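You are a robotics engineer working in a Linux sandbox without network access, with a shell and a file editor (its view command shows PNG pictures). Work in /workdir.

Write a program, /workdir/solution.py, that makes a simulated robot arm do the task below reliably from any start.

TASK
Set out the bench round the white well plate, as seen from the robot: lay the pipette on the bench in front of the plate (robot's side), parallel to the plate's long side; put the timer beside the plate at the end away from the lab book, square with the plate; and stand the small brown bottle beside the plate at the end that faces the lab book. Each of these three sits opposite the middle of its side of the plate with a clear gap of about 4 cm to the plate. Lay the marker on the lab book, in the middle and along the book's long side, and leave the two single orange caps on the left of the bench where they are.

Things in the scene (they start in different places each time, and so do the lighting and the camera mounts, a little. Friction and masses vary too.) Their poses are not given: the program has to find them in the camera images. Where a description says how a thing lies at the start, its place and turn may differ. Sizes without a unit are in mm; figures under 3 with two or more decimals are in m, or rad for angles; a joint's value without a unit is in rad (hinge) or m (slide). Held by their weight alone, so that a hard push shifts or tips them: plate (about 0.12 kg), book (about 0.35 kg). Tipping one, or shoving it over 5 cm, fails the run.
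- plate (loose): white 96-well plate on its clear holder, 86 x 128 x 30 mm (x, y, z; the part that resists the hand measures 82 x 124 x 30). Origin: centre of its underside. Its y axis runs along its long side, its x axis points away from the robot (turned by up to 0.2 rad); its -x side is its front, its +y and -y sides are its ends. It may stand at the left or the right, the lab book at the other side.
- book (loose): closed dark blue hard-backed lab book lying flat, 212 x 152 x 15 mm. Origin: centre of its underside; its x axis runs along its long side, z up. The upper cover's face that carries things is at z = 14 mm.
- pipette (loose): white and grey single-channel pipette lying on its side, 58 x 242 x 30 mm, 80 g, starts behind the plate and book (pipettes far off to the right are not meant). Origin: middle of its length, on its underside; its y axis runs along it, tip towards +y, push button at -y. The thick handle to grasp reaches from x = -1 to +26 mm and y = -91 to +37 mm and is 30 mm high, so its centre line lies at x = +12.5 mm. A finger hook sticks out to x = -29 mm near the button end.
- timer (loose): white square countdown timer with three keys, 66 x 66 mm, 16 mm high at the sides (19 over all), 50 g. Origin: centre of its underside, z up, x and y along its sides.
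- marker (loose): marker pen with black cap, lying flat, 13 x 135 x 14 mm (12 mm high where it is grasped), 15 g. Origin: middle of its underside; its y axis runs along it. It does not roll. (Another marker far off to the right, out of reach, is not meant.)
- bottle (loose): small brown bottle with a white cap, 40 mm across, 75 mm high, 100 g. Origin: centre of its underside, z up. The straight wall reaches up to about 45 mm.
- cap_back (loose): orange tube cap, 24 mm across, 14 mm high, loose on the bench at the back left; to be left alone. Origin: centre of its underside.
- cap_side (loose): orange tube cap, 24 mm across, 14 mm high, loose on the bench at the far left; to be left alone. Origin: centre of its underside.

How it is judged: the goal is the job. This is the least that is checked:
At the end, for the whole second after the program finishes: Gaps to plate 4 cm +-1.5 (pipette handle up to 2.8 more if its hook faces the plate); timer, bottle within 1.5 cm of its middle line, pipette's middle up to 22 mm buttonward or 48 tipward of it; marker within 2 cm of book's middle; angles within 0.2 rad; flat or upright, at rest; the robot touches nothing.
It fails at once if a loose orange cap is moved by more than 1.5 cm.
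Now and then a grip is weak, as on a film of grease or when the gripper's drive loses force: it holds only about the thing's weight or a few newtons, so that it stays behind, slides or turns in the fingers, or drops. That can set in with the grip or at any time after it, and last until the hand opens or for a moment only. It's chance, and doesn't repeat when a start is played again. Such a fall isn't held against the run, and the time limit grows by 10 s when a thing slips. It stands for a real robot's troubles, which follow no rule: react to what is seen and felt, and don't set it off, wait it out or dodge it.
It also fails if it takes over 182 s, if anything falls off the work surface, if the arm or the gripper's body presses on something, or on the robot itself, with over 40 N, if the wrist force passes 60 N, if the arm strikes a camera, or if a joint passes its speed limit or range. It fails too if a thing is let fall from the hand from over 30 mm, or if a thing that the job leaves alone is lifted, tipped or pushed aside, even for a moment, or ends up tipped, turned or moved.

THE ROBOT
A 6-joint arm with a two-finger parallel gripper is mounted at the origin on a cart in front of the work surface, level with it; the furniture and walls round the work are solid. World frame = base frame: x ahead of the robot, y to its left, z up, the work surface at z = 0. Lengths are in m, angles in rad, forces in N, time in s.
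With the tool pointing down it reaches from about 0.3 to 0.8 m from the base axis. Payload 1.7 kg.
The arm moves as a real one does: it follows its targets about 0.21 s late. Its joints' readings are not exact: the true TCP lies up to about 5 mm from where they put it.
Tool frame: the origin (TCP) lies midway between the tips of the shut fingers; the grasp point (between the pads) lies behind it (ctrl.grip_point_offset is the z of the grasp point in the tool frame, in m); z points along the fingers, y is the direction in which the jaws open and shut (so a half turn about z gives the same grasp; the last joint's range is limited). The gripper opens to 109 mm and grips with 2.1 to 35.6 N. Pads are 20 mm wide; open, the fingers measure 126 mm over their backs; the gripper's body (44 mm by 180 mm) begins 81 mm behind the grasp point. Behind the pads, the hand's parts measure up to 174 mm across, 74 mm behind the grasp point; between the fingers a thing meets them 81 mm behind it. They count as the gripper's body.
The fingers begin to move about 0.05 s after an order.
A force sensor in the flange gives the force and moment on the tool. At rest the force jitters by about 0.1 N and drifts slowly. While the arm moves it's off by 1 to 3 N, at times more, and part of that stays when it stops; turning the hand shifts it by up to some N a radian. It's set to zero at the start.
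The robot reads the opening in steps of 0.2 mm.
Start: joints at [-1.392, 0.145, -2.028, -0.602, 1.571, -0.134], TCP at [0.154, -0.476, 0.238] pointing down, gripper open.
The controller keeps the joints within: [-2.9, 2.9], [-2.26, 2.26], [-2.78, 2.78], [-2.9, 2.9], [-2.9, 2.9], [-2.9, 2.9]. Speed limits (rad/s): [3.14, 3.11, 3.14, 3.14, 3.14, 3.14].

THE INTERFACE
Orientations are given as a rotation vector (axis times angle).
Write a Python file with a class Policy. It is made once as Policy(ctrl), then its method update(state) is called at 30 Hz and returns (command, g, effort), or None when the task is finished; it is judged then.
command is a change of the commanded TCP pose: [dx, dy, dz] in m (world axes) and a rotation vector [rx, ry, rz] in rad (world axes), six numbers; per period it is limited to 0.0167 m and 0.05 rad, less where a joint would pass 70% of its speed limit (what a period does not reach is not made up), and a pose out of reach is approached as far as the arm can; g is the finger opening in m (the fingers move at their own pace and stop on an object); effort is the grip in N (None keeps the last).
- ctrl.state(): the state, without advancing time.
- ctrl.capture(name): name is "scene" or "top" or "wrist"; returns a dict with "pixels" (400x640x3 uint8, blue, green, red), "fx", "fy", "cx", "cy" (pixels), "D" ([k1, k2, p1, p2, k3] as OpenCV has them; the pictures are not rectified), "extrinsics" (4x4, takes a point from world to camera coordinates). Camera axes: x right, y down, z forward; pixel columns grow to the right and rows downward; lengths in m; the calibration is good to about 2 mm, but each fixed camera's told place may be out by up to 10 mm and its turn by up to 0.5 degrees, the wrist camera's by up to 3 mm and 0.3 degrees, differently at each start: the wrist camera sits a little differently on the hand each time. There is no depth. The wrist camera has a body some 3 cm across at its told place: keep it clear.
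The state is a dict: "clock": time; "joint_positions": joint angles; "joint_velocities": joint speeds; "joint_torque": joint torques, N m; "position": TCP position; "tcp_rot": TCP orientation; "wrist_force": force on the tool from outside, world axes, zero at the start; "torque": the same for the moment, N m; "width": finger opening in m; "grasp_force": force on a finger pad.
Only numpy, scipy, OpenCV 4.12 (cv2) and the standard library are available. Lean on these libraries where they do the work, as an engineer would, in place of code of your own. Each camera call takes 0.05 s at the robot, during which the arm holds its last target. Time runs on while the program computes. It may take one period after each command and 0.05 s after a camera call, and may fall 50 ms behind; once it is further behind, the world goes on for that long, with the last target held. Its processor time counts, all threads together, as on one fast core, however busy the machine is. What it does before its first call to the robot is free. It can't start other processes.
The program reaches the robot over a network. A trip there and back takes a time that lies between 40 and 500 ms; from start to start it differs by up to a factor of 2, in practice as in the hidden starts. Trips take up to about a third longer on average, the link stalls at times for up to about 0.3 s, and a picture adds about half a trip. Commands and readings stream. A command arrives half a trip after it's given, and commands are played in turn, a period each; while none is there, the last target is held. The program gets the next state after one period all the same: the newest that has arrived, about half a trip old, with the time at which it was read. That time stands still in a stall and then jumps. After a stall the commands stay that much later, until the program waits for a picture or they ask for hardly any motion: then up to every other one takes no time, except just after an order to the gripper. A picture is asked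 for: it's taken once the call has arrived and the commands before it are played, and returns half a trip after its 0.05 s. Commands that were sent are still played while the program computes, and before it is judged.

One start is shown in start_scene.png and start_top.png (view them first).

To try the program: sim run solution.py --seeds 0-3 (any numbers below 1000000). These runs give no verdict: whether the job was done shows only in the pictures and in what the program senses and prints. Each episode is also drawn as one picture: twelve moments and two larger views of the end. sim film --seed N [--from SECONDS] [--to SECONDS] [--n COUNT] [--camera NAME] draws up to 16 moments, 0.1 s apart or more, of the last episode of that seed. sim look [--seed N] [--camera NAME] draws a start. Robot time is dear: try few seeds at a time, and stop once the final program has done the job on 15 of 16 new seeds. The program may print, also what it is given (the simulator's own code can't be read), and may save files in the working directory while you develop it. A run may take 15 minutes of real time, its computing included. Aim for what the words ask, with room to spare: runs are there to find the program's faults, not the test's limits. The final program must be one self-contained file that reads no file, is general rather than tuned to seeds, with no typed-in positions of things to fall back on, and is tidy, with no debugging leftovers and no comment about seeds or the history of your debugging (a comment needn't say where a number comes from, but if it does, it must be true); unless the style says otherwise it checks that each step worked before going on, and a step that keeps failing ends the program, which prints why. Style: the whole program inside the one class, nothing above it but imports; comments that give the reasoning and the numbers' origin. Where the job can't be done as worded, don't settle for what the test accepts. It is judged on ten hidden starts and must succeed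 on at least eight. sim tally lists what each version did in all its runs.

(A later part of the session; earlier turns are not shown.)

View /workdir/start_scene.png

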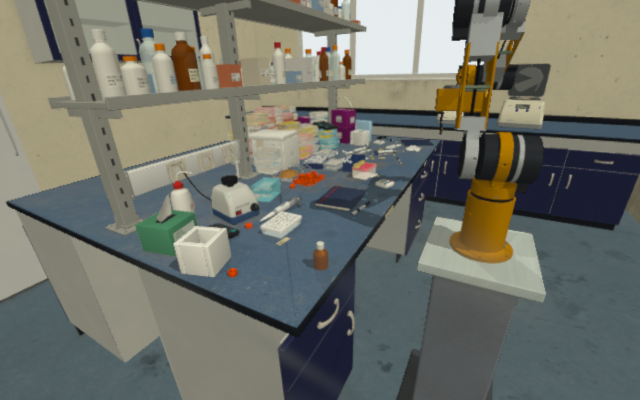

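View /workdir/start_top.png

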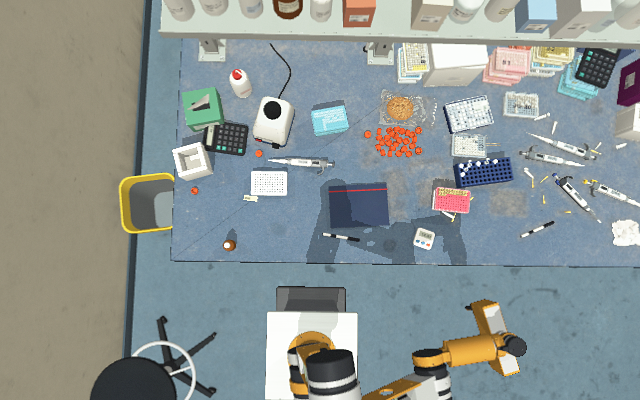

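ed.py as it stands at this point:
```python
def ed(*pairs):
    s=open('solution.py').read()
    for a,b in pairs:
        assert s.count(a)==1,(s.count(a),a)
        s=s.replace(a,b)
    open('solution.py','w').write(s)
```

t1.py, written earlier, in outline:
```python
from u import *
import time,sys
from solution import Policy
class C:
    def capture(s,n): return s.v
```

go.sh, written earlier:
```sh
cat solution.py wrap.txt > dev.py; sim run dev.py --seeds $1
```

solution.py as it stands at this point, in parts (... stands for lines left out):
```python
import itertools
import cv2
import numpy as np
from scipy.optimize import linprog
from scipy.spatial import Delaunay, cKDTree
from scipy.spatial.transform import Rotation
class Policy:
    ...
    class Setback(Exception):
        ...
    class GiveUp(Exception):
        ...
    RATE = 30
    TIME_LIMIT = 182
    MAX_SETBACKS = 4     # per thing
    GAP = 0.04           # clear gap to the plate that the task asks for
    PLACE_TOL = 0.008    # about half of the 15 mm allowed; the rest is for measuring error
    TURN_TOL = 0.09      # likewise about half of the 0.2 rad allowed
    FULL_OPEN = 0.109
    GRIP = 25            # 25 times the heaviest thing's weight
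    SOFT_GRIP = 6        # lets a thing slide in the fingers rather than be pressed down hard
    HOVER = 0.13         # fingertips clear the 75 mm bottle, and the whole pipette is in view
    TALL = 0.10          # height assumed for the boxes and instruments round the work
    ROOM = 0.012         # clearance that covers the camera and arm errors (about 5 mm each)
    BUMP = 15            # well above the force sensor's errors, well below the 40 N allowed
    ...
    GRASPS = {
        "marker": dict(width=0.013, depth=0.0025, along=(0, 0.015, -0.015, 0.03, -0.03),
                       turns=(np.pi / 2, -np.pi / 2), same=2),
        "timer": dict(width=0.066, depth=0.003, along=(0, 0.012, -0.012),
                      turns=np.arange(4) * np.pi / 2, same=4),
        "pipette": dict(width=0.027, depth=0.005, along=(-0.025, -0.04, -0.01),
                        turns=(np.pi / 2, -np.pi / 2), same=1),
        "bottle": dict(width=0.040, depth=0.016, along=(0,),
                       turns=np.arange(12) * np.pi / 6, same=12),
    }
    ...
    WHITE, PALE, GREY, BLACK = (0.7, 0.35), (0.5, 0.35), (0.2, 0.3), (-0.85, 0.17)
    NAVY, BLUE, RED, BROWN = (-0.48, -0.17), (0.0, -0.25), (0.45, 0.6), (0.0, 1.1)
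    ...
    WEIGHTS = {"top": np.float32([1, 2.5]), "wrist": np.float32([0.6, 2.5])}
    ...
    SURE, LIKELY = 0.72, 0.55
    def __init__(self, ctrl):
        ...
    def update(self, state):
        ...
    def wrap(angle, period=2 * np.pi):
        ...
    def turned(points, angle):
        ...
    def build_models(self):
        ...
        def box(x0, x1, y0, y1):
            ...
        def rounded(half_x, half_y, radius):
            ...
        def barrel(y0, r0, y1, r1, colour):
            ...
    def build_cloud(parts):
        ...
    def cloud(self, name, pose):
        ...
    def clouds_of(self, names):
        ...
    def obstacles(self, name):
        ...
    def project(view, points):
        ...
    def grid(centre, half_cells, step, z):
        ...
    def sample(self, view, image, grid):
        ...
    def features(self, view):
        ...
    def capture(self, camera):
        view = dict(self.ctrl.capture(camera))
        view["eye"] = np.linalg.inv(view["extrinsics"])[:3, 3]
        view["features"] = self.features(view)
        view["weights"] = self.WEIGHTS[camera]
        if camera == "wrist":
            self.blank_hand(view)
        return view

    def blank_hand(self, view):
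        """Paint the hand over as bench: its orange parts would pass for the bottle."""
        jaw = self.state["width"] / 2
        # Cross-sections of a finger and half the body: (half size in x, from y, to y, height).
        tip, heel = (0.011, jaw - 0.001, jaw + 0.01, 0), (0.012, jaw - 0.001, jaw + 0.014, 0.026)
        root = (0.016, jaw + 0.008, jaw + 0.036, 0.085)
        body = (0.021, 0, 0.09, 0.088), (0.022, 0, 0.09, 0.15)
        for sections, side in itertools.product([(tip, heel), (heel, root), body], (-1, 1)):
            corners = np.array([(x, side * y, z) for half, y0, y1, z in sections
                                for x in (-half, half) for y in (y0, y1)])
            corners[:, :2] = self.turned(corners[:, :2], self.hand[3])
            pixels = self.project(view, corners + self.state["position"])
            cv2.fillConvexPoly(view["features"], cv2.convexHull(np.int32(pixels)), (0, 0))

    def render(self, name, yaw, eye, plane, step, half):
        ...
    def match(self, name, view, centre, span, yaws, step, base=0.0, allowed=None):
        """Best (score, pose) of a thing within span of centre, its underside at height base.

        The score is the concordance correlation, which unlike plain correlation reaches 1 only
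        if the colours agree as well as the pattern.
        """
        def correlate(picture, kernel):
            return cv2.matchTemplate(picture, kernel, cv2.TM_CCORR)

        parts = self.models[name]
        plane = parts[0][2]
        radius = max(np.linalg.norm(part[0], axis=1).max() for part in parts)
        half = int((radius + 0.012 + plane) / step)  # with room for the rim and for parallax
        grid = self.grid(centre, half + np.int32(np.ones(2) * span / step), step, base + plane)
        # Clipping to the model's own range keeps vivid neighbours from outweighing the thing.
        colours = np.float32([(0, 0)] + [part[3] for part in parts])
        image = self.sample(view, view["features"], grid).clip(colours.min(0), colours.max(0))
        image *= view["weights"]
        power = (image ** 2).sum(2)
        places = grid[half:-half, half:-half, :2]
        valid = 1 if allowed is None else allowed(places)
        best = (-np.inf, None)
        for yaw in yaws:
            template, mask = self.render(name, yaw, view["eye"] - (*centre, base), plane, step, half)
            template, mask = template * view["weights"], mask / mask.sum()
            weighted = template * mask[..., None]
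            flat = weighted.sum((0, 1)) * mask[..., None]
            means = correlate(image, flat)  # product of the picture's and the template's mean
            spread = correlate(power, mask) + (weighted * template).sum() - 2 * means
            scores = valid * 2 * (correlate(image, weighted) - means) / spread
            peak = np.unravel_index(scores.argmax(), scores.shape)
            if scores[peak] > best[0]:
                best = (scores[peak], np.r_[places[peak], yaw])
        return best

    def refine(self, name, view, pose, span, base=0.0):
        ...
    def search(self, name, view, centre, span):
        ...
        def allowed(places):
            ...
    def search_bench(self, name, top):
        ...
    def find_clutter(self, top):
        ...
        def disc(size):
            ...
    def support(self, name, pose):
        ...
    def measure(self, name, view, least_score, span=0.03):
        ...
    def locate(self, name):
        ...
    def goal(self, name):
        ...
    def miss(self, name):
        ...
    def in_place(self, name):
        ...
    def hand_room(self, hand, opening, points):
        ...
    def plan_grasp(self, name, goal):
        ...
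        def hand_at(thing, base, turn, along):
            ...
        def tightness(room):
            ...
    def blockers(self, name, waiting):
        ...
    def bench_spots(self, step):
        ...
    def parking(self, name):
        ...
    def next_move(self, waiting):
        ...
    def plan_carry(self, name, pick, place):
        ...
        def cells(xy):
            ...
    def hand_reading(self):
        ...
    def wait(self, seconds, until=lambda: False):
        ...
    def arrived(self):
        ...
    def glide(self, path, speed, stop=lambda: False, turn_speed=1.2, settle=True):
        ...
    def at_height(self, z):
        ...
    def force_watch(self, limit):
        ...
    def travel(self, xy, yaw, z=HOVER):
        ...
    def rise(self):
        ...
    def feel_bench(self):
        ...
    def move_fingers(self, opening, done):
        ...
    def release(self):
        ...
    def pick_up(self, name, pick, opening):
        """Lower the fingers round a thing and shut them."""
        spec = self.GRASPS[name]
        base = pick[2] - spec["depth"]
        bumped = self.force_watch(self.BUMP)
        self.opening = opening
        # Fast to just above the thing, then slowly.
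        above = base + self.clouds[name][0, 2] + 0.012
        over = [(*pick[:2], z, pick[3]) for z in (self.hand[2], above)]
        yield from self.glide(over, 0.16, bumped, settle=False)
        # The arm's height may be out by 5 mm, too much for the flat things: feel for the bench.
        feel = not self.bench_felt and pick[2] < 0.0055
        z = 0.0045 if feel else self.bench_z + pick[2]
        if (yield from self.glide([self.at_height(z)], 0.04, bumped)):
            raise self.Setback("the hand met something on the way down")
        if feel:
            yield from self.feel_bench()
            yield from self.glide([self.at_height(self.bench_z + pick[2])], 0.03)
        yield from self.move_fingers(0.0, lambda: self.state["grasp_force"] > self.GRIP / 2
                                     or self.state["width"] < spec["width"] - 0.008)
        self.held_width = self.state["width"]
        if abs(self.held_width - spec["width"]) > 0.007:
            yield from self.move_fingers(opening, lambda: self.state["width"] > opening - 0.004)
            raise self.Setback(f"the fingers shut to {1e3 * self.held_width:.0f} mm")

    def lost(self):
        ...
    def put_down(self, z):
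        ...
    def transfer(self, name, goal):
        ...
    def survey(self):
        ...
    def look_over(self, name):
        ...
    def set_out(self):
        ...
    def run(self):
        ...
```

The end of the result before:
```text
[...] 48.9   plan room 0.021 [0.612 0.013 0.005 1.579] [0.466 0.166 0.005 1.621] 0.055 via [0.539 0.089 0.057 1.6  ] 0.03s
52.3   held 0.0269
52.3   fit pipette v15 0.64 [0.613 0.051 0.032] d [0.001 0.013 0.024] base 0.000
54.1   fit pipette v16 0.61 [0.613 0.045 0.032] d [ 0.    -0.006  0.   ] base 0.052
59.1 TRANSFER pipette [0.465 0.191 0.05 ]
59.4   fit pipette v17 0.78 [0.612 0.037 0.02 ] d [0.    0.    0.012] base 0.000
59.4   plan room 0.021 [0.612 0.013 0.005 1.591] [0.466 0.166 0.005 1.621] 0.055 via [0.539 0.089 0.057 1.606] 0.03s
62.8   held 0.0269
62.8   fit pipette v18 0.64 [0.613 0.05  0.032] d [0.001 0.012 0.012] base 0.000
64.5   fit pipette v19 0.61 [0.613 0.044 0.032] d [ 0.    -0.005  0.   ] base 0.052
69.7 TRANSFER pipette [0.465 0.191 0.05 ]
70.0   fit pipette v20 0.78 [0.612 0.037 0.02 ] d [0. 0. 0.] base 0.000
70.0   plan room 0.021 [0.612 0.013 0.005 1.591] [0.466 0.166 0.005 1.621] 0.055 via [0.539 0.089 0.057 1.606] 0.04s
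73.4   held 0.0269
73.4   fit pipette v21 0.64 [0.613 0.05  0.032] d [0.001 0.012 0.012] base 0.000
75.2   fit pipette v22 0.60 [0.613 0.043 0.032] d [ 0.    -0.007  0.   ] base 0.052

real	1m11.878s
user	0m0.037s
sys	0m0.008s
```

```bash
cd /workdir; cat > v.py <<'E'
import sys,pickle,cv2,numpy as np
from solution import Policy
p=Policy(None)
log,V,F=pickle.load(open(f'd/r{sys.argv[1]}.pkl','rb'))
ims=[]
for i in map(int,sys.argv[2:]):
    v=V[i];im=v['pixels'].copy()
    for n,name,(s,q),base in F:
        if n==i%len(V):
            for o,b,t,col in p.models[name]:
                cv2.polylines(im,[np.int32(p.project(v,np.c_[p.turned(o,q[2])+q[:2],np.full(len(o),t+base)])*16)],True,(0,0,255),1,cv2.LINE_AA,4)
    cv2.putText(im,str(i),(5,20),0,.6,(0,255,255),2);ims.append(im)
while len(ims)%3: ims.append(im*0)
cv2.imwrite('m.png',np.vstack([np.hstack(ims[i:i+3]) for i in range(0,len(ims),3)]))
E
python3 v.py 7423 4 5 6 8 9 10 11 12 13
cat > l.py <<'E'
import sys,pickle,numpy as np
np.set_printoptions(precision=2,suppress=True,linewidth=220,threshold=99999)
log=pickle.load(open(f'd/r{sys.argv[1]}.pkl','rb'))[0]
a,b,k=map(float,sys.argv[2:5]);l=log[(log[:,0]>a)&(log[:,0]<b)][::int(k)]
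print('t x y z cz F w gf op T');print(np.c_[l[:,0],l[:,1:4]*1e3,l[:,6]*1e3,l[:,8:11],l[:,11]*1e3,l[:,12],l[:,13]*1e3,l[:,14:17]*1e3])
E
python3 l.py 7423 16 17.5 4;python3 l.py 7423 41 48 6
```

View /workdir/m.png

```text
t x y z cz F w gf op T
[[  16.01  421.58 -334.96    1.46    0.09   -2.2    -1.45   -0.03   40.97    0.     41.    -29.62   28.6     5.45]
 [  16.15  421.58 -334.95    1.29   -0.07   -2.32   -1.52   -0.08   40.97    0.     41.    -20.29   36.94   12.02]
 [  16.27  421.58 -334.96    1.15   -0.23   -2.53   -1.6     0.04   40.97    0.     41.    -18.09   36.9     9.22]
 [  16.42  421.58 -334.95    0.98   -0.39   -2.89   -1.63    0.22   40.97    0.     41.    -18.62   32.49   12.17]
 [  16.55  421.59 -334.96    0.82   -0.55   -2.54   -1.65    0.04   40.97    0.     41.    -12.85   28.57    5.84]
 [  16.68  421.58 -334.96    0.66   -0.71   -2.64   -1.71   -0.1    40.97    0.     41.    -19.69   34.33    7.45]
 [  16.81  421.58 -334.95    0.51   -0.87   -2.9    -1.66   -0.13   40.97    0.     41.    -25.07   40.33   13.75]
 [  16.95  421.57 -334.96    0.34   -1.03   -3.     -1.3     0.1    40.97    0.     41.    -19.48   43.45   13.16]
 [  17.07  421.59 -334.96    0.23   -0.67   -4.29   -0.08    2.53   40.97    1.21   41.    271.86  324.82   21.47]
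 [  17.21  421.59 -334.97    0.21    2.73   -6.38    2.05    5.93   40.97    2.96   41.    748.08  806.5    31.82]
 [  17.34  421.6  -334.98    0.2     2.73   -8.82    4.7     9.58   40.97    4.75    0.   1248.61 1303.35   -0.68]
 [  17.48  421.6  -334.99    0.2     2.73   -9.13    4.55    9.94   40.97    4.87    0.   1278.64 1331.73  -10.86]]
t x y z cz F w gf op T
[[ 41.02 609.97  12.2   10.41   5.23  -2.44  -1.94   0.4   55.08   0.    55.   -23.57  32.23   6.25]
 [ 41.23 611.07  12.11   6.59   5.23  -1.97  -2.09   0.02  55.08   0.     0.   -30.44  26.65  16.43]
 [ 41.43 611.73  12.05   6.34   5.23  -2.24  -2.06  -0.72  52.53   0.     0.   -27.93  24.56  14.95]
 [ 41.63 611.84  12.04   6.26   5.23  -3.1   -1.55   0.94  26.86  24.98   0.   -15.38 188.02  12.21]
 [ 42.28 611.96  12.03   6.26   6.93  -3.49  -1.74   2.18  26.86  24.98   0.    -2.01 272.86  15.48]
 [ 42.48 611.98  12.03   6.26  17.67  -3.63  -1.88   2.71  26.86  24.98   0.    -0.22 288.13  13.58]
 [ 42.68 611.97  12.03   6.26  31.23  -2.42  -1.7    0.49  26.86  24.98   0.   -20.07  44.47  10.17]
 [ 42.88 612.94  11.95  14.99  44.8   -2.13  -1.82  -1.87  26.86  24.97   0.   -39.2   33.58  12.95]
 [ 43.08 613.27  11.92  30.06  55.54  -2.55  -1.32  -1.9   26.86  24.98   0.   -21.35  32.65  13.6 ]
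 [ 43.28 612.36  12.    42.94  57.23  -1.94  -1.54  -1.14  26.86  24.98   0.   -23.24  34.49  11.77]
 [ 43.48 612.31  12.    54.23  57.23  -2.49  -1.91  -1.1   26.86  24.98   0.   -32.22  36.1   13.67]
 [ 44.16 611.78  12.05  57.98  53.03  -2.76  -1.84  -1.59  26.86  24.98   0.   -29.1   38.37  18.76]
 [ 44.37 611.8   12.03  58.04  43.63  -2.58  -1.91  -1.4   26.86  24.98   0.   -25.24  37.14  16.33]
 [ 44.56 611.68  12.06  57.18  34.03  -2.7   -1.72  -1.31  26.86  24.98   0.   -25.79  45.53  12.5 ]
 [ 44.77 611.51  12.07  47.1   26.43  -2.23  -2.34  -0.34  26.86  24.98   0.   -22.92  33.41  16.59]
 [ 44.97 611.22  12.09  36.62  25.23  -2.79  -2.35  -1.21  26.86  24.98   0.   -20.61  34.23  14.48]
 [ 45.16 610.72  12.14  28.51  25.23  -1.74  -1.79  -1.29  26.86  24.98   0.   -26.29  24.23  15.75]
 [ 45.36 610.7   12.15  25.82  20.65  -2.1   -1.72  -0.91  26.86  24.98   0.   -19.9   25.95  14.23]
 [ 45.57 610.94  12.13  25.55  15.65  -2.36  -2.03  -0.83  27.03   5.99   0.   -21.96  28.43  13.76]
 [ 45.76 611.29  12.08  22.35  10.65  -2.3   -2.09  -0.38  27.03   5.99   0.   -25.19  32.04  13.71]
 [ 45.97 611.53  12.08  17.31   5.65  -2.5   -1.97  -0.99  27.03   5.99   0.   -28.93  31.55  21.4 ]
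 [ 46.16 611.7   12.06  12.73   5.23  -2.58  -1.77  -1.19  27.03   5.99   0.   -25.61  41.32  12.25]
 [ 46.36 611.67  12.05   7.91   5.23  -2.42  -1.42  -0.63  27.03   5.99   0.   -13.92  29.68  17.78]
 [ 46.57 611.75  12.05   6.29   5.23  -2.25  -2.27  -1.02  27.03   5.99  42.86 -26.16  26.43  11.35]
 [ 46.77 611.89  12.04   6.32   5.23  -2.09  -2.21   0.15  27.2    0.    42.86 -15.18  41.74   6.07]
 [ 46.97 611.94  12.04   6.31   5.23  -1.91  -2.38  -0.13  42.16   0.    42.86 -25.42  30.12  14.74]
 [ 47.17 611.88  12.04   6.18  16.37  -1.88  -2.08  -0.09  42.84   0.    42.86 -21.91  32.26   9.45]
 [ 47.37 611.87  12.03   6.16  49.79  -1.99  -2.14  -0.11  42.84   0.    42.86 -25.78  32.32  11.84]
 [ 47.56 612.12  12.01  11.8   85.44  -2.35  -2.94  -2.54  42.84   0.    42.86 -33.7   49.4   16.27]
 [ 47.76 614.83  11.78  43.07 118.86  -1.34  -2.23  -0.85  42.84   0.    42.86 -26.02  35.61  12.5 ]
 [ 47.97 612.88  11.95  77.83 130.    -2.09  -2.79  -1.27  42.84   0.   109.   -32.56  44.11  16.62]]
```

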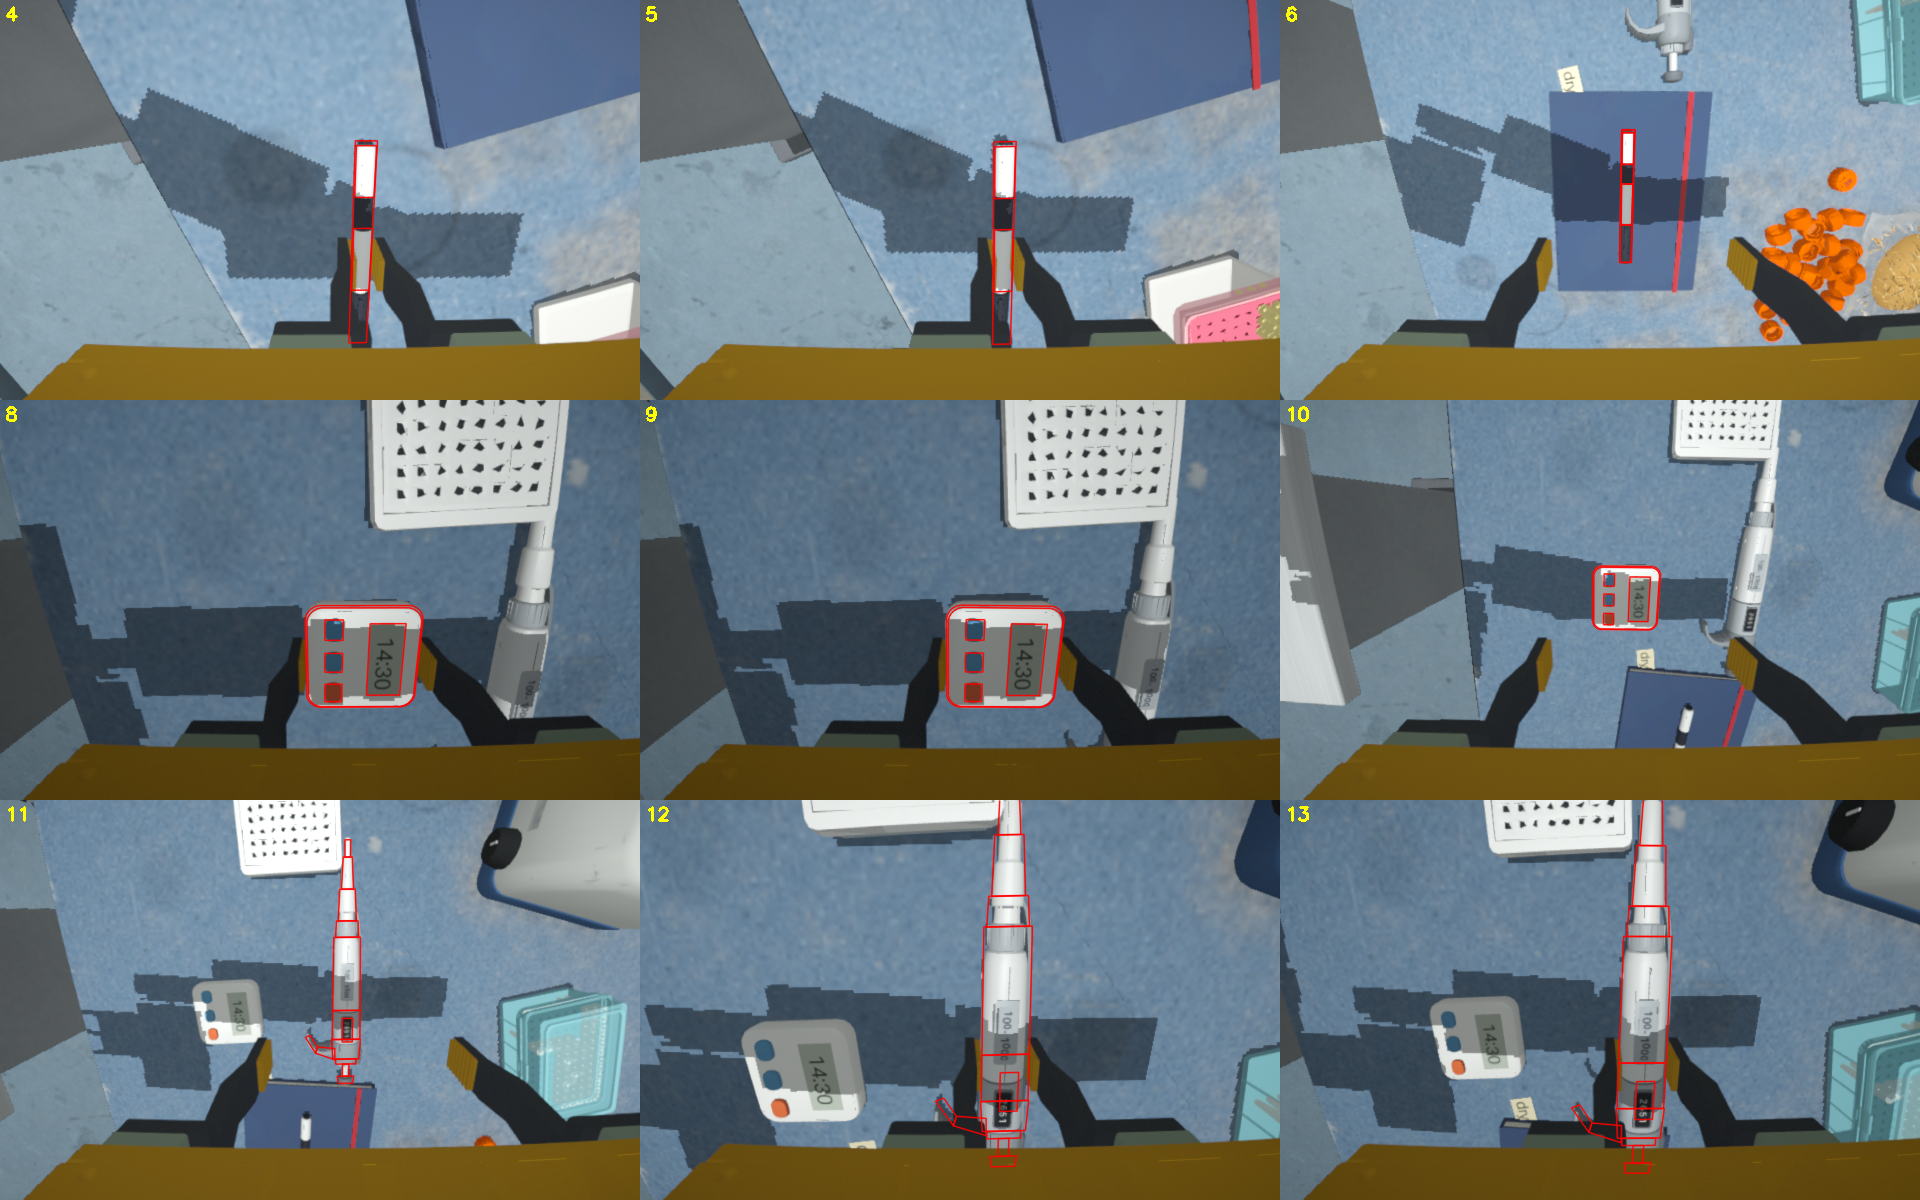

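```bash
cd /workdir; python3 - <<'E'
from ed import ed
s=open('solution.py').read()
def between(a,b): return s[s.index(a):s.index(b)]
ed((between("        # Clipping to the model's own","            peak = np.unravel"),'''        light, warm = cv2.split(self.sample(view, view["features"], grid))
        visible = self.sample(view, view["visible"], grid)
        all_visible = visible.min() > 0.99
        if name != "book":
            light *= (warm / 0.1).clip(0, 1)  # whatever is blue is background, however dark
        # Clipping to the model's own range keeps vivid neighbours from outweighing the thing.
        colours = np.float32([(0, 0)] + [part[3] for part in parts])
        image = np.dstack([light, warm]).clip(colours.min(0), colours.max(0)) * view["weights"]
        power = (image ** 2).sum(2) * visible
        image *= visible[..., None]
        places = grid[half:-half, half:-half, :2]
        valid = True if allowed is None else allowed(places)
        best = (-np.inf, None)
        for yaw in yaws:
            template, mask = self.render(name, yaw, view["eye"] - (*centre, base), plane, step, half)
            template, mask = template * view["weights"], mask / mask.sum()
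            weighted = template * mask[..., None]
            share = visible_sum(mask)
            means = sum(correlate(image[..., i], mask) * visible_sum(weighted[..., i])
                        for i in (0, 1)) / np.maximum(share, 0.5)
            spread = correlate(power, mask) + visible_sum((weighted * template).sum(2)) - 2 * means
            scores = 2 * (correlate(image, weighted) - means) / np.maximum(spread, 1e-3)
            scores *= valid & (share > 0.5)
'''),
('''        parts = self.models[name]
        plane''','''        def visible_sum(kernel):
            return kernel.sum() if all_visible else correlate(visible, kernel)

        parts = self.models[name]
        plane'''),
('as well as the pattern.\n','as well as the pattern. Hidden parts do not count either way, but\n        half of the thing must be in view.\n'),
('''        view["weights"] = self''','''        view["visible"] = np.ones(view["pixels"].shape[:2], np.float32)
        view["weights"] = self'''),
('"""Paint the hand over as bench: its orange parts would pass for the bottle."""','"""Mark what the hand hides; its orange parts would also pass for the bottle."""'),
('cv2.fillConvexPoly(view["features"], cv2.convexHull(np.int32(pixels)), (0, 0))','cv2.fillConvexPoly(view["visible"], cv2.convexHull(np.int32(pixels)), 0)'),
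('''(self.bench_z + pick[2])], 0.03)
''','''(self.bench_z + pick[2])], 0.03)
            yield from self.wait(0.25)  # the arm's lag, so that the fingers shut clear of the bench
'''),
)
E
cat > t2.py <<'E'
import sys,pickle,numpy as np
from t1 import c,Policy
for k in sys.argv[1:]:
  log,V,F=pickle.load(open(f'd/r{k}.pkl','rb'));p=Policy(c)
  for n,name,(s,q),base in F:
    c.v=V[n];p.state=V[n]['st'];p.hand=V[n]['hand'];v=p.capture('wrist' if V[n]['eye'][2]<1 else 'top')
    r=p.refine(name,v,q,.02,base);print(n,name,'%.2f %.2f'%(s,r[0]),r[1])
E
sed -i "s/if k!='features'/if k not in('features','visible')/" wrap.txt
python3 t2.py 7423; python3 t1.py | cut -c1-90
```

```text
0 plate 0.94 0.94 [0.565 0.182 0.038]
0 book 0.86 0.86 [ 0.564 -0.205 -1.654]
0 pipette 0.82 0.83 [ 0.615  0.025 -0.004]
0 timer 0.94 0.94 [ 0.521  0.042 -0.042]
0 bottle 0.92 0.92 [0.524 0.302 0.   ]
0 marker 0.92 0.92 [ 0.421 -0.35  -0.368]
1 book 0.88 0.88 [ 0.563 -0.188 -1.63 ]
2 plate 0.91 0.91 [0.561 0.196 0.05 ]
3 marker 0.82 0.86 [ 0.422 -0.335 -0.356]
4 marker 0.66 0.90 [ 0.422 -0.336 -0.368]
5 marker 0.65 0.90 [ 0.421 -0.336 -0.368]
6 marker 0.69 0.86 [ 0.563 -0.188 -0.059]
6 marker 0.69 0.86 [ 0.563 -0.188 -0.054]
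7 timer 0.91 0.91 [ 0.518  0.055 -0.018]
8 timer 0.88 0.90 [ 0.518  0.055 -0.018]
9 timer 0.86 0.89 [ 0.518  0.055 -0.02 ]
10 timer 0.90 0.90 [0.489 0.    0.038]
11 pipette 0.79 0.79 [0.612 0.037 0.008]
12 pipette 0.64 0.84 [0.613 0.039 0.02 ]
13 pipette 0.61 0.82 [0.612 0.039 0.008]
14 pipette 0.79 0.79 [0.612 0.037 0.008]
15 pipette 0.64 0.83 [0.613 0.039 0.02 ]
16 pipette 0.61 0.82 [0.612 0.039 0.008]
17 pipette 0.78 0.78 [0.612 0.037 0.02 ]
18 pipette 0.64 0.83 [0.613 0.041 0.032]
19 pipette 0.61 0.82 [0.612 0.04  0.02 ]
20 pipette 0.78 0.78 [0.612 0.037 0.02 ]
21 pipette 0.64 0.83 [0.613 0.04  0.032]
22 pipette 0.60 0.82 [0.612 0.039 0.02 ]
plate 0.86 book 0.85 pipette 0.88 timer 0.92 bottle 0.92 marker 0.91  2.1650656639999997
plate 0.89 book 0.82 pipette 0.81 timer 0.92 bottle 0.89 marker 0.89  2.166578416
plate 0.93 book 0.84 pipette 0.81 timer 0.94 bottle 0.90 marker 0.91  2.1758056350000006
plate 0.84 book 0.90 pipette 0.86 timer 0.92 bottle 0.95 marker 0.89  2.2599243259999993
plate 0.77 book 0.88 pipette 0.82 timer 0.91 bottle 0.85 marker 0.87  2.2372595880000006
plate 0.87 book 0.87 pipette 0.85 timer 0.93 bottle 0.80 marker 0.86  2.1496956120000004
plate 0.90 book 0.89 pipette 0.88 timer 0.95 bottle 0.90 marker 0.90  2.2652259920000013
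plate 0.77 book 0.90 pipette 0.82 timer 0.90 bottle 0.88 marker 0.88  2.1716322790000007
plate 0.92 book 0.85 pipette 0.86 timer 0.93 bottle 0.88 marker 0.90  2.1419953440000015
plate 0.86 book 0.85 pipette 0.85 timer 0.93 bottle 0.88 marker 0.87  2.174386442000003
plate 0.92 book 0.90 pipette 0.87 timer 0.94 bottle 0.93 marker 0.88  2.170941483
plate 0.92 book 0.85 pipette 0.84 timer 0.94 bottle 0.88 marker 0.89  2.2057832870000027
plate [0.565 0.182 0.038]
     0.92 [0.559 0.199 0.05 ] [189.  86.] 0.18
     0.91 [0.562 0.195 0.05 ] [441.  86.] 0.18
     0.84 [0.56  0.194 0.062] [353. 206.] 0.18
book [ 0.564 -0.205 -1.654]
     0.89 [ 0.562 -0.188 -1.63 ] [261.  86.] 0.30
     0.87 [ 0.564 -0.188 -1.63 ] [511.  88.] 0.30
pipette [ 0.614  0.025 -0.004]
     0.83 [0.614 0.038 0.008] [476. 170.] 0.26
     0.76 [0.612 0.038 0.008] [367. 198.] 0.27
     0.81 [0.613 0.039 0.008] [331. 170.] 0.26
     0.79 [ 0.613  0.041 -0.004] [186. 122.] 0.27
timer [ 0.521  0.042 -0.054]
     0.96 [ 0.519  0.057 -0.018] [307. 123.] 0.06
     0.96 [ 0.522  0.058 -0.018] [546. 126.] 0.07
     0.90 [ 0.52   0.054 -0.016] [417. 186.] 0.10
     0.95 [ 0.52   0.056 -0.016] [276. 139.] 0.07
bottle [0.525 0.303 0.   ]
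     0.93 [0.518 0.319 0.   ] [ 99. 123.] 0.02
     0.92 [0.521 0.317 0.   ] [339. 120.] 0.01
marker [ 0.421 -0.349 -0.368]
     0.91 [ 0.422 -0.334 -0.356] [377. 202.] 0.09
plate [ 0.537 -0.172 -0.162]
     0.93 [ 0.524 -0.169 -0.15 ] [235. 110.] 0.18
     0.89 [ 0.526 -0.17  -0.15 ] [482. 111.] 0.18
book [ 0.586  0.095 -1.68 ]
     0.83 [ 0.57   0.094 -1.668] [260.  66.] 0.31
     0.86 [ 0.573  0.098 -1.656] [514.  69.] 0.31
     0.84 [ 0.574  0.098 -1.668] [420. 191.] 0.30
     0.82 [ 0.572  0.093 -1.656] [303. 222.] 0.31
     0.85 [ 0.572  0.097 -1.668] [219. 188.] 0.30
pipette [ 0.648 -0.087 -0.018]
     0.84 [ 0.637 -0.085  0.006] [472. 167.] 0.26
     0.79 [ 0.639 -0.082  0.006] [297.  55.] 0.26
timer [0.495 0.351 0.52 ]
     0.96 [0.479 0.349 0.52 ] [300. 145.] 0.06
bottle [ 0.463 -0.282  0.   ]
     0.90 [ 0.454 -0.281  0.   ] [326. 170.] 0.02
marker [ 0.465 -0.092 -0.554]
     0.94 [ 0.453 -0.091 -0.53 ] [179. 169.] 0.12
     0.92 [ 0.454 -0.092 -0.53 ] [412. 169.] 0.12
     0.94 [ 0.457 -0.091 -0.53 ] [485.  52.] 0.13
plate [ 0.551 -0.214 -0.174]
     0.84 [ 0.56  -0.211 -0.148] [270.  98.] 0.18
     0.75 [ 0.564 -0.21  -0.138] [517. 100.] 0.18
book [ 0.489  0.17  -1.654]
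     0.95 [ 0.492  0.17  -1.628] [205. 150.] 0.30
     0.95 [ 0.496  0.174 -1.628] [444. 150.] 0.31
pipette [ 0.678  0.069 -0.016]
     0.87 [0.687 0.075 0.01 ] [448. 118.] 0.27
     0.86 [0.685 0.074 0.01 ] [326. 138.] 0.26
     0.86 [0.685 0.073 0.01 ] [273. 209.] 0.27
     0.79 [ 0.683  0.076 -0.002] [133. 165.] 0.26
timer [ 0.433 -0.279  0.27 ]
     0.92 [ 0.446 -0.28   0.308] [324. 193.] 0.10
     0.89 [ 0.449 -0.276  0.282] [547. 193.] 0.07
bottle [ 0.441 -0.019  0.   ]
     0.90 [ 0.446 -0.02   0.   ] [127. 188.] 0.02
     0.87 [ 0.45  -0.019  0.   ] [355. 187.] 0.02
     0.85 [ 0.45  -0.022  0.   ] [498. 129.] 0.02
     0.84 [ 0.451 -0.02   0.   ] [356.  75.] 0.02
marker [0.402 0.316 0.12 ]
     0.88 [0.4   0.317 0.146] [109. 215.] 0.09
     0.85 [0.405 0.316 0.146] [328. 216.] 0.13
```

```bash
cd /workdir; time sh go.sh 0-3
```

```text
seed 0: ran (82.5 s, 4.53 s of it while the program computed)
  peaks (forces smoothed over 0.04 s; joint_speed as a share of its limit): {'wrist_N': 12.7, 'joint_speed': 0.45}
  printed:
    log 8579
    bench 0.2
    Done; off by marker 0 mm 0.01 rad, timer 1 mm 0.00 rad, pipette 3 mm 0.01 rad, bottle 2 mm 0.00 rad
seed 1: ran (72.33 s, 4.28 s of it while the program computed)
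  peaks (forces smoothed over 0.04 s; joint_speed as a share of its limit): {'wrist_N': 13.49, 'joint_speed': 0.48}
  printed:
    log 6741
    bench 0.4
    Done; off by marker 3 mm 0.00 rad, timer 4 mm 0.02 rad, pipette 5 mm 0.01 rad, bottle 5 mm 0.00 rad
seed 2: ran (121.78 s, 5.78 s of it while the program computed)
  peaks (forces smoothed over 0.04 s; joint_speed as a share of its limit): {'wrist_N': 16.56, 'joint_speed': 0.52}
  printed:
    log 3373
    bench 0.4
    78 s, pipette: it slipped in the fingers as it was lifted
    91 s, pipette: it slipped in the fingers as it was lifted
    105 s, pipette: it slipped in the fingers as it was lifted
    118 s, pipette: it slipped in the fingers as it was lifted
    Stopped: moving the pipette keeps failing
seed 3: ran (92.3 s, 4.87 s of it while the program computed)
  peaks (forces smoothed over 0.04 s; joint_speed as a share of its limit): {'wrist_N': 13.11, 'joint_speed': 0.49}
  printed:
    log 7423
    bench 0.2
    44 s, pipette: it slipped out of the fingers
    Done; off by marker 1 mm 0.01 rad, timer 3 mm 0.00 rad, pipette 2 mm 0.00 rad, bottle 2 mm 0.00 rad
seed 0 drawn, picture: /workdir/pics/film_12_0.png
seed 1 drawn, picture: /workdir/pics/film_12_1.png
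seed 2 drawn, picture: /workdir/pics/film_12_2.png
seed 3 drawn, picture: /workdir/pics/film_12_3.png
4 run

real	1m34.228s
user	0m0.033s
sys	0m0.009s
```

```bash
cd /workdir; cat d/r3373.txt | head -70; sed -n 24,45p d/r7423.txt; tail -22 d/r6741.txt; python3 v.py 3373 -6 -5 -4 -3 -2 -1
```

View /workdir/m.png

View /workdir/pics/film_12_3.png

```text
0.0   fit plate v0 0.90 [ 0.537 -0.172 -0.162] d [-0.001  0.     0.038] base 0.000
0.0   fit book v0 0.83 [ 0.586  0.095 -1.68 ] d [ 0.    -0.001 -0.038] base 0.000
0.0   fit pipette v0 0.84 [ 0.648 -0.087 -0.018] d [0.002 0.001 0.024] base 0.003
0.0   fit timer v0 0.93 [0.495 0.351 0.52 ] d [ 0.001 -0.001  0.062] base 0.000
0.0   fit bottle v0 0.93 [ 0.463 -0.282  0.   ] d [ 0.001 -0.002  0.   ] base 0.000
0.0   fit marker v0 0.92 [ 0.465 -0.092 -0.554] d [-0.001  0.    -0.012] base 0.000
4.9   fit plate v1 0.93 [ 0.525 -0.169 -0.15 ] d [-0.012  0.003  0.012] base 0.000
7.3   fit book v2 0.85 [ 0.572  0.096 -1.656] d [-0.014  0.001  0.024] base 0.000
7.3 TRANSFER marker [ 0.572  0.096 -0.085]
9.8   fit marker v3 0.93 [ 0.455 -0.093 -0.53 ] d [ 0.003 -0.003  0.024] base 0.000
9.8   plan room 0.012 [ 0.447 -0.106  0.003  1.041] [0.571 0.081 0.017 1.486] 0.033 via [ 0.445 -0.07   0.04   1.11 ] 0.02s
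17.8   bench 0.0004
19.0   held 0.0116
19.0   fit marker v4 0.95 [ 0.455 -0.094 -0.53 ] d [ 0.    -0.001  0.   ] base 0.000
20.7   fit marker v5 0.94 [ 0.455 -0.092 -0.518] d [0.    0.002 0.012] base 0.037
27.9   fit marker v6 0.91 [ 0.572  0.096 -0.097] d [ 0.     0.    -0.012] base 0.015
27.9   miss [0.    0.012]
27.9 TRANSFER bottle [ 0.544 -0.046 -0.15 ]
30.6   fit bottle v7 0.90 [ 0.455 -0.283  0.   ] d [ 0.005 -0.003  0.   ] base 0.000
30.6   plan room 0.033 [ 0.455 -0.283  0.016  1.047] [ 0.544 -0.046  0.016  0.897] 0.068 via [ 0.499 -0.165  0.06   0.972] 0.01s
34.8   held 0.0394
34.8   fit bottle v8 0.90 [ 0.456 -0.284  0.   ] d [ 0.001 -0.001  0.   ] base 0.000
36.6   fit bottle v9 0.88 [ 0.456 -0.284  0.   ] d [0. 0. 0.] base 0.044
45.4   fit bottle v10 0.87 [ 0.546 -0.047 -0.15 ] d [ 0.002 -0.001  0.   ] base 0.000
45.4   miss [0.002 0.   ]
45.4 TRANSFER timer [ 0.505 -0.304 -0.15 ]
48.6   fit timer v11 0.96 [0.481 0.35  0.52 ] d [-0.001 -0.003  0.   ] base 0.000
48.6   plan room 0.032 [ 0.481  0.35   0.003 -1.05 ] [ 0.505 -0.304  0.003 -1.721] 0.094 via [ 0.445 -0.035  0.047 -1.442] 0.02s
52.2   held 0.0658
52.2   fit timer v12 0.93 [0.482 0.35  0.532] d [0.001 0.    0.012] base 0.000
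54.0   fit timer v13 0.93 [0.482 0.349 0.52 ] d [ 0.    -0.001 -0.012] base 0.044
64.2   fit timer v14 0.91 [ 0.505 -0.303 -0.138] d [0.    0.001 0.012] base 0.000
64.2   miss [0.001 0.012]
64.2 TRANSFER pipette [ 0.43  -0.155 -0.15 ]
66.4   fit pipette v15 0.87 [ 0.638 -0.082  0.006] d [0.003 0.003 0.024] base 0.003
66.4   plan room 0.021 [ 0.638 -0.107  0.008 -1.564] [ 0.426 -0.179  0.005 -1.721] 0.055 via [ 0.532 -0.143  0.102 -1.643] 0.03s
70.3   held 0.0269
70.3   fit pipette v16 0.86 [ 0.639 -0.082  0.006] d [0.001 0.    0.   ] base 0.003
73.1   fit pipette v17 0.69 [ 0.639 -0.081  0.006] d [0.    0.001 0.   ] base 0.097
79.8 TRANSFER pipette [ 0.43  -0.155 -0.15 ]
80.0   fit pipette v18 0.87 [ 0.638 -0.082  0.006] d [0. 0. 0.] base 0.003
80.0   plan room 0.021 [ 0.638 -0.107  0.008 -1.564] [ 0.426 -0.179  0.005 -1.721] 0.055 via [ 0.532 -0.143  0.102 -1.643] 0.02s
83.9   held 0.0269
83.9   fit pipette v19 0.86 [ 0.639 -0.082  0.006] d [0.001 0.    0.   ] base 0.003
86.6   fit pipette v20 0.69 [ 0.639 -0.081  0.006] d [0.    0.001 0.   ] base 0.097
93.2 TRANSFER pipette [ 0.43  -0.155 -0.15 ]
93.5   fit pipette v21 0.87 [ 0.638 -0.082  0.006] d [0. 0. 0.] base 0.003
93.5   plan room 0.021 [ 0.638 -0.107  0.008 -1.564] [ 0.426 -0.179  0.005 -1.721] 0.055 via [ 0.532 -0.143  0.102 -1.643] 0.02s
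97.2   held 0.0269
97.2   fit pipette v22 0.86 [ 0.639 -0.082  0.006] d [0.001 0.    0.   ] base 0.003
100.0   fit pipette v23 0.69 [ 0.639 -0.081  0.006] d [0.    0.001 0.   ] base 0.097
106.7 TRANSFER pipette [ 0.43  -0.155 -0.15 ]
106.9   fit pipette v24 0.87 [ 0.638 -0.082  0.006] d [0. 0. 0.] base 0.003
106.9   plan room 0.021 [ 0.638 -0.107  0.008 -1.564] [ 0.426 -0.179  0.005 -1.721] 0.055 via [ 0.532 -0.143  0.102 -1.643] 0.02s
110.8   held 0.0269
110.8   fit pipette v25 0.86 [ 0.639 -0.083  0.006] d [ 0.001 -0.001  0.   ] base 0.003
113.5   fit pipette v26 0.68 [ 0.639 -0.082  0.006] d [0.    0.001 0.   ] base 0.097
37.1   fit timer v10 0.90 [0.489 0.    0.038] d [-0.001  0.    -0.012] base 0.000
37.1   miss [0.339 0.012]
37.1 TRANSFER pipette [0.465 0.191 0.05 ]
38.8   fit pipette v11 0.79 [0.612 0.037 0.008] d [ 0.    -0.003  0.012] base 0.000
38.8   plan room 0.021 [0.612 0.013 0.005 1.579] [0.466 0.166 0.005 1.621] 0.055 via [0.539 0.089 0.057 1.6  ] 0.03s
42.3   held 0.0269
42.3   fit pipette v12 0.83 [0.612 0.04  0.02 ] d [0.    0.002 0.012] base 0.000
45.4 TRANSFER pipette [0.465 0.191 0.05 ]
45.7   fit pipette v13 0.79 [0.613 0.038 0.02 ] d [0.    0.001 0.012] base 0.000
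45.7   plan room 0.021 [0.614 0.013 0.005 1.591] [0.466 0.166 0.005 1.621] 0.055 via [0.54  0.09  0.057 1.606] 0.03s
49.2   held 0.0269
49.2   fit pipette v14 0.84 [0.614 0.041 0.032] d [0.001 0.003 0.012] base 0.000
51.1   fit pipette v15 0.83 [0.613 0.039 0.02 ] d [-0.001 -0.002 -0.012] base 0.052
58.3   fit pipette v16 0.88 [0.465 0.191 0.05 ] d [0. 0. 0.] base 0.000
58.3   miss [0. 0.]
58.3 TRANSFER bottle [0.567 0.072 0.05 ]
60.4   fit bottle v17 0.94 [0.521 0.316 0.   ] d [-0.001 -0.003  0.   ] base 0.000
60.4   plan room 0.024 [0.521 0.316 0.016 1.047] [0.567 0.072 0.016 1.097] 0.068 via [0.544 0.194 0.06  1.072] 0.01s
64.2   held 0.0394
64.2   fit bottle v18 0.91 [0.521 0.315 0.   ] d [ 0.    -0.001  0.   ] base 0.000
65.8   fit bottle v19 0.89 [0.522 0.315 0.   ] d [0.001 0.    0.   ] base 0.044
72.8   fit bottle v20 0.94 [0.567 0.072 0.05 ] d [0. 0. 0.] base 0.000
37.0   fit timer v10 0.90 [0.519 0.296 0.2  ] d [0.001 0.003 0.   ] base 0.000
37.0   miss [0.003 0.   ]
37.0 TRANSFER pipette [0.45 0.14 0.2 ]
39.5   fit pipette v11 0.83 [ 0.651  0.1   -0.016] d [-0.001 -0.006  0.026] base 0.000
39.5   plan room 0.021 [0.651 0.076 0.005 1.555] [0.455 0.115 0.005 1.771] 0.055 via [0.553 0.095 0.057 1.663] 0.02s
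42.9   held 0.0269
42.9   fit pipette v12 0.85 [ 0.649  0.103 -0.004] d [-0.002  0.003  0.012] base 0.000
44.7   fit pipette v13 0.85 [ 0.649  0.101 -0.004] d [ 0.    -0.002  0.   ] base 0.052
52.9   fit pipette v14 0.85 [0.449 0.14  0.212] d [-0.001  0.     0.012] base 0.000
52.9   miss [0.001 0.012]
52.9 TRANSFER bottle [0.57  0.037 0.2  ]
55.5   fit bottle v15 0.89 [ 0.36  -0.279  0.   ] d [ 0.002 -0.006  0.   ] base 0.000
55.5   plan room 0.033 [ 0.36  -0.279  0.016  1.047] [0.57  0.037 0.016 1.247] 0.068 via [ 0.465 -0.121  0.045  1.147] 0.02s
59.3   held 0.0393
59.3   fit bottle v16 0.90 [ 0.358 -0.279  0.   ] d [-0.002  0.     0.   ] base 0.000
60.6   fit bottle v17 0.89 [ 0.358 -0.279  0.   ] d [0. 0. 0.] base 0.029
67.9   fit bottle v18 0.89 [0.568 0.037 0.2  ] d [-0.002  0.     0.   ] base 0.000
67.9   miss [0.002 0.   ]
70.1   fit plate v19 0.89 [0.545 0.159 0.2  ] d [0. 0. 0.] base 0.000
70.1   fit timer v19 0.94 [0.517 0.297 0.224] d [-0.002  0.001  0.024] base 0.000
70.1   fit pipette v19 0.84 [0.45  0.145 0.212] d [0.001 0.005 0.   ] base 0.000
70.1   fit bottle v19 0.81 [0.57  0.042 0.2  ] d [0.002 0.005 0.   ] base 0.000
```

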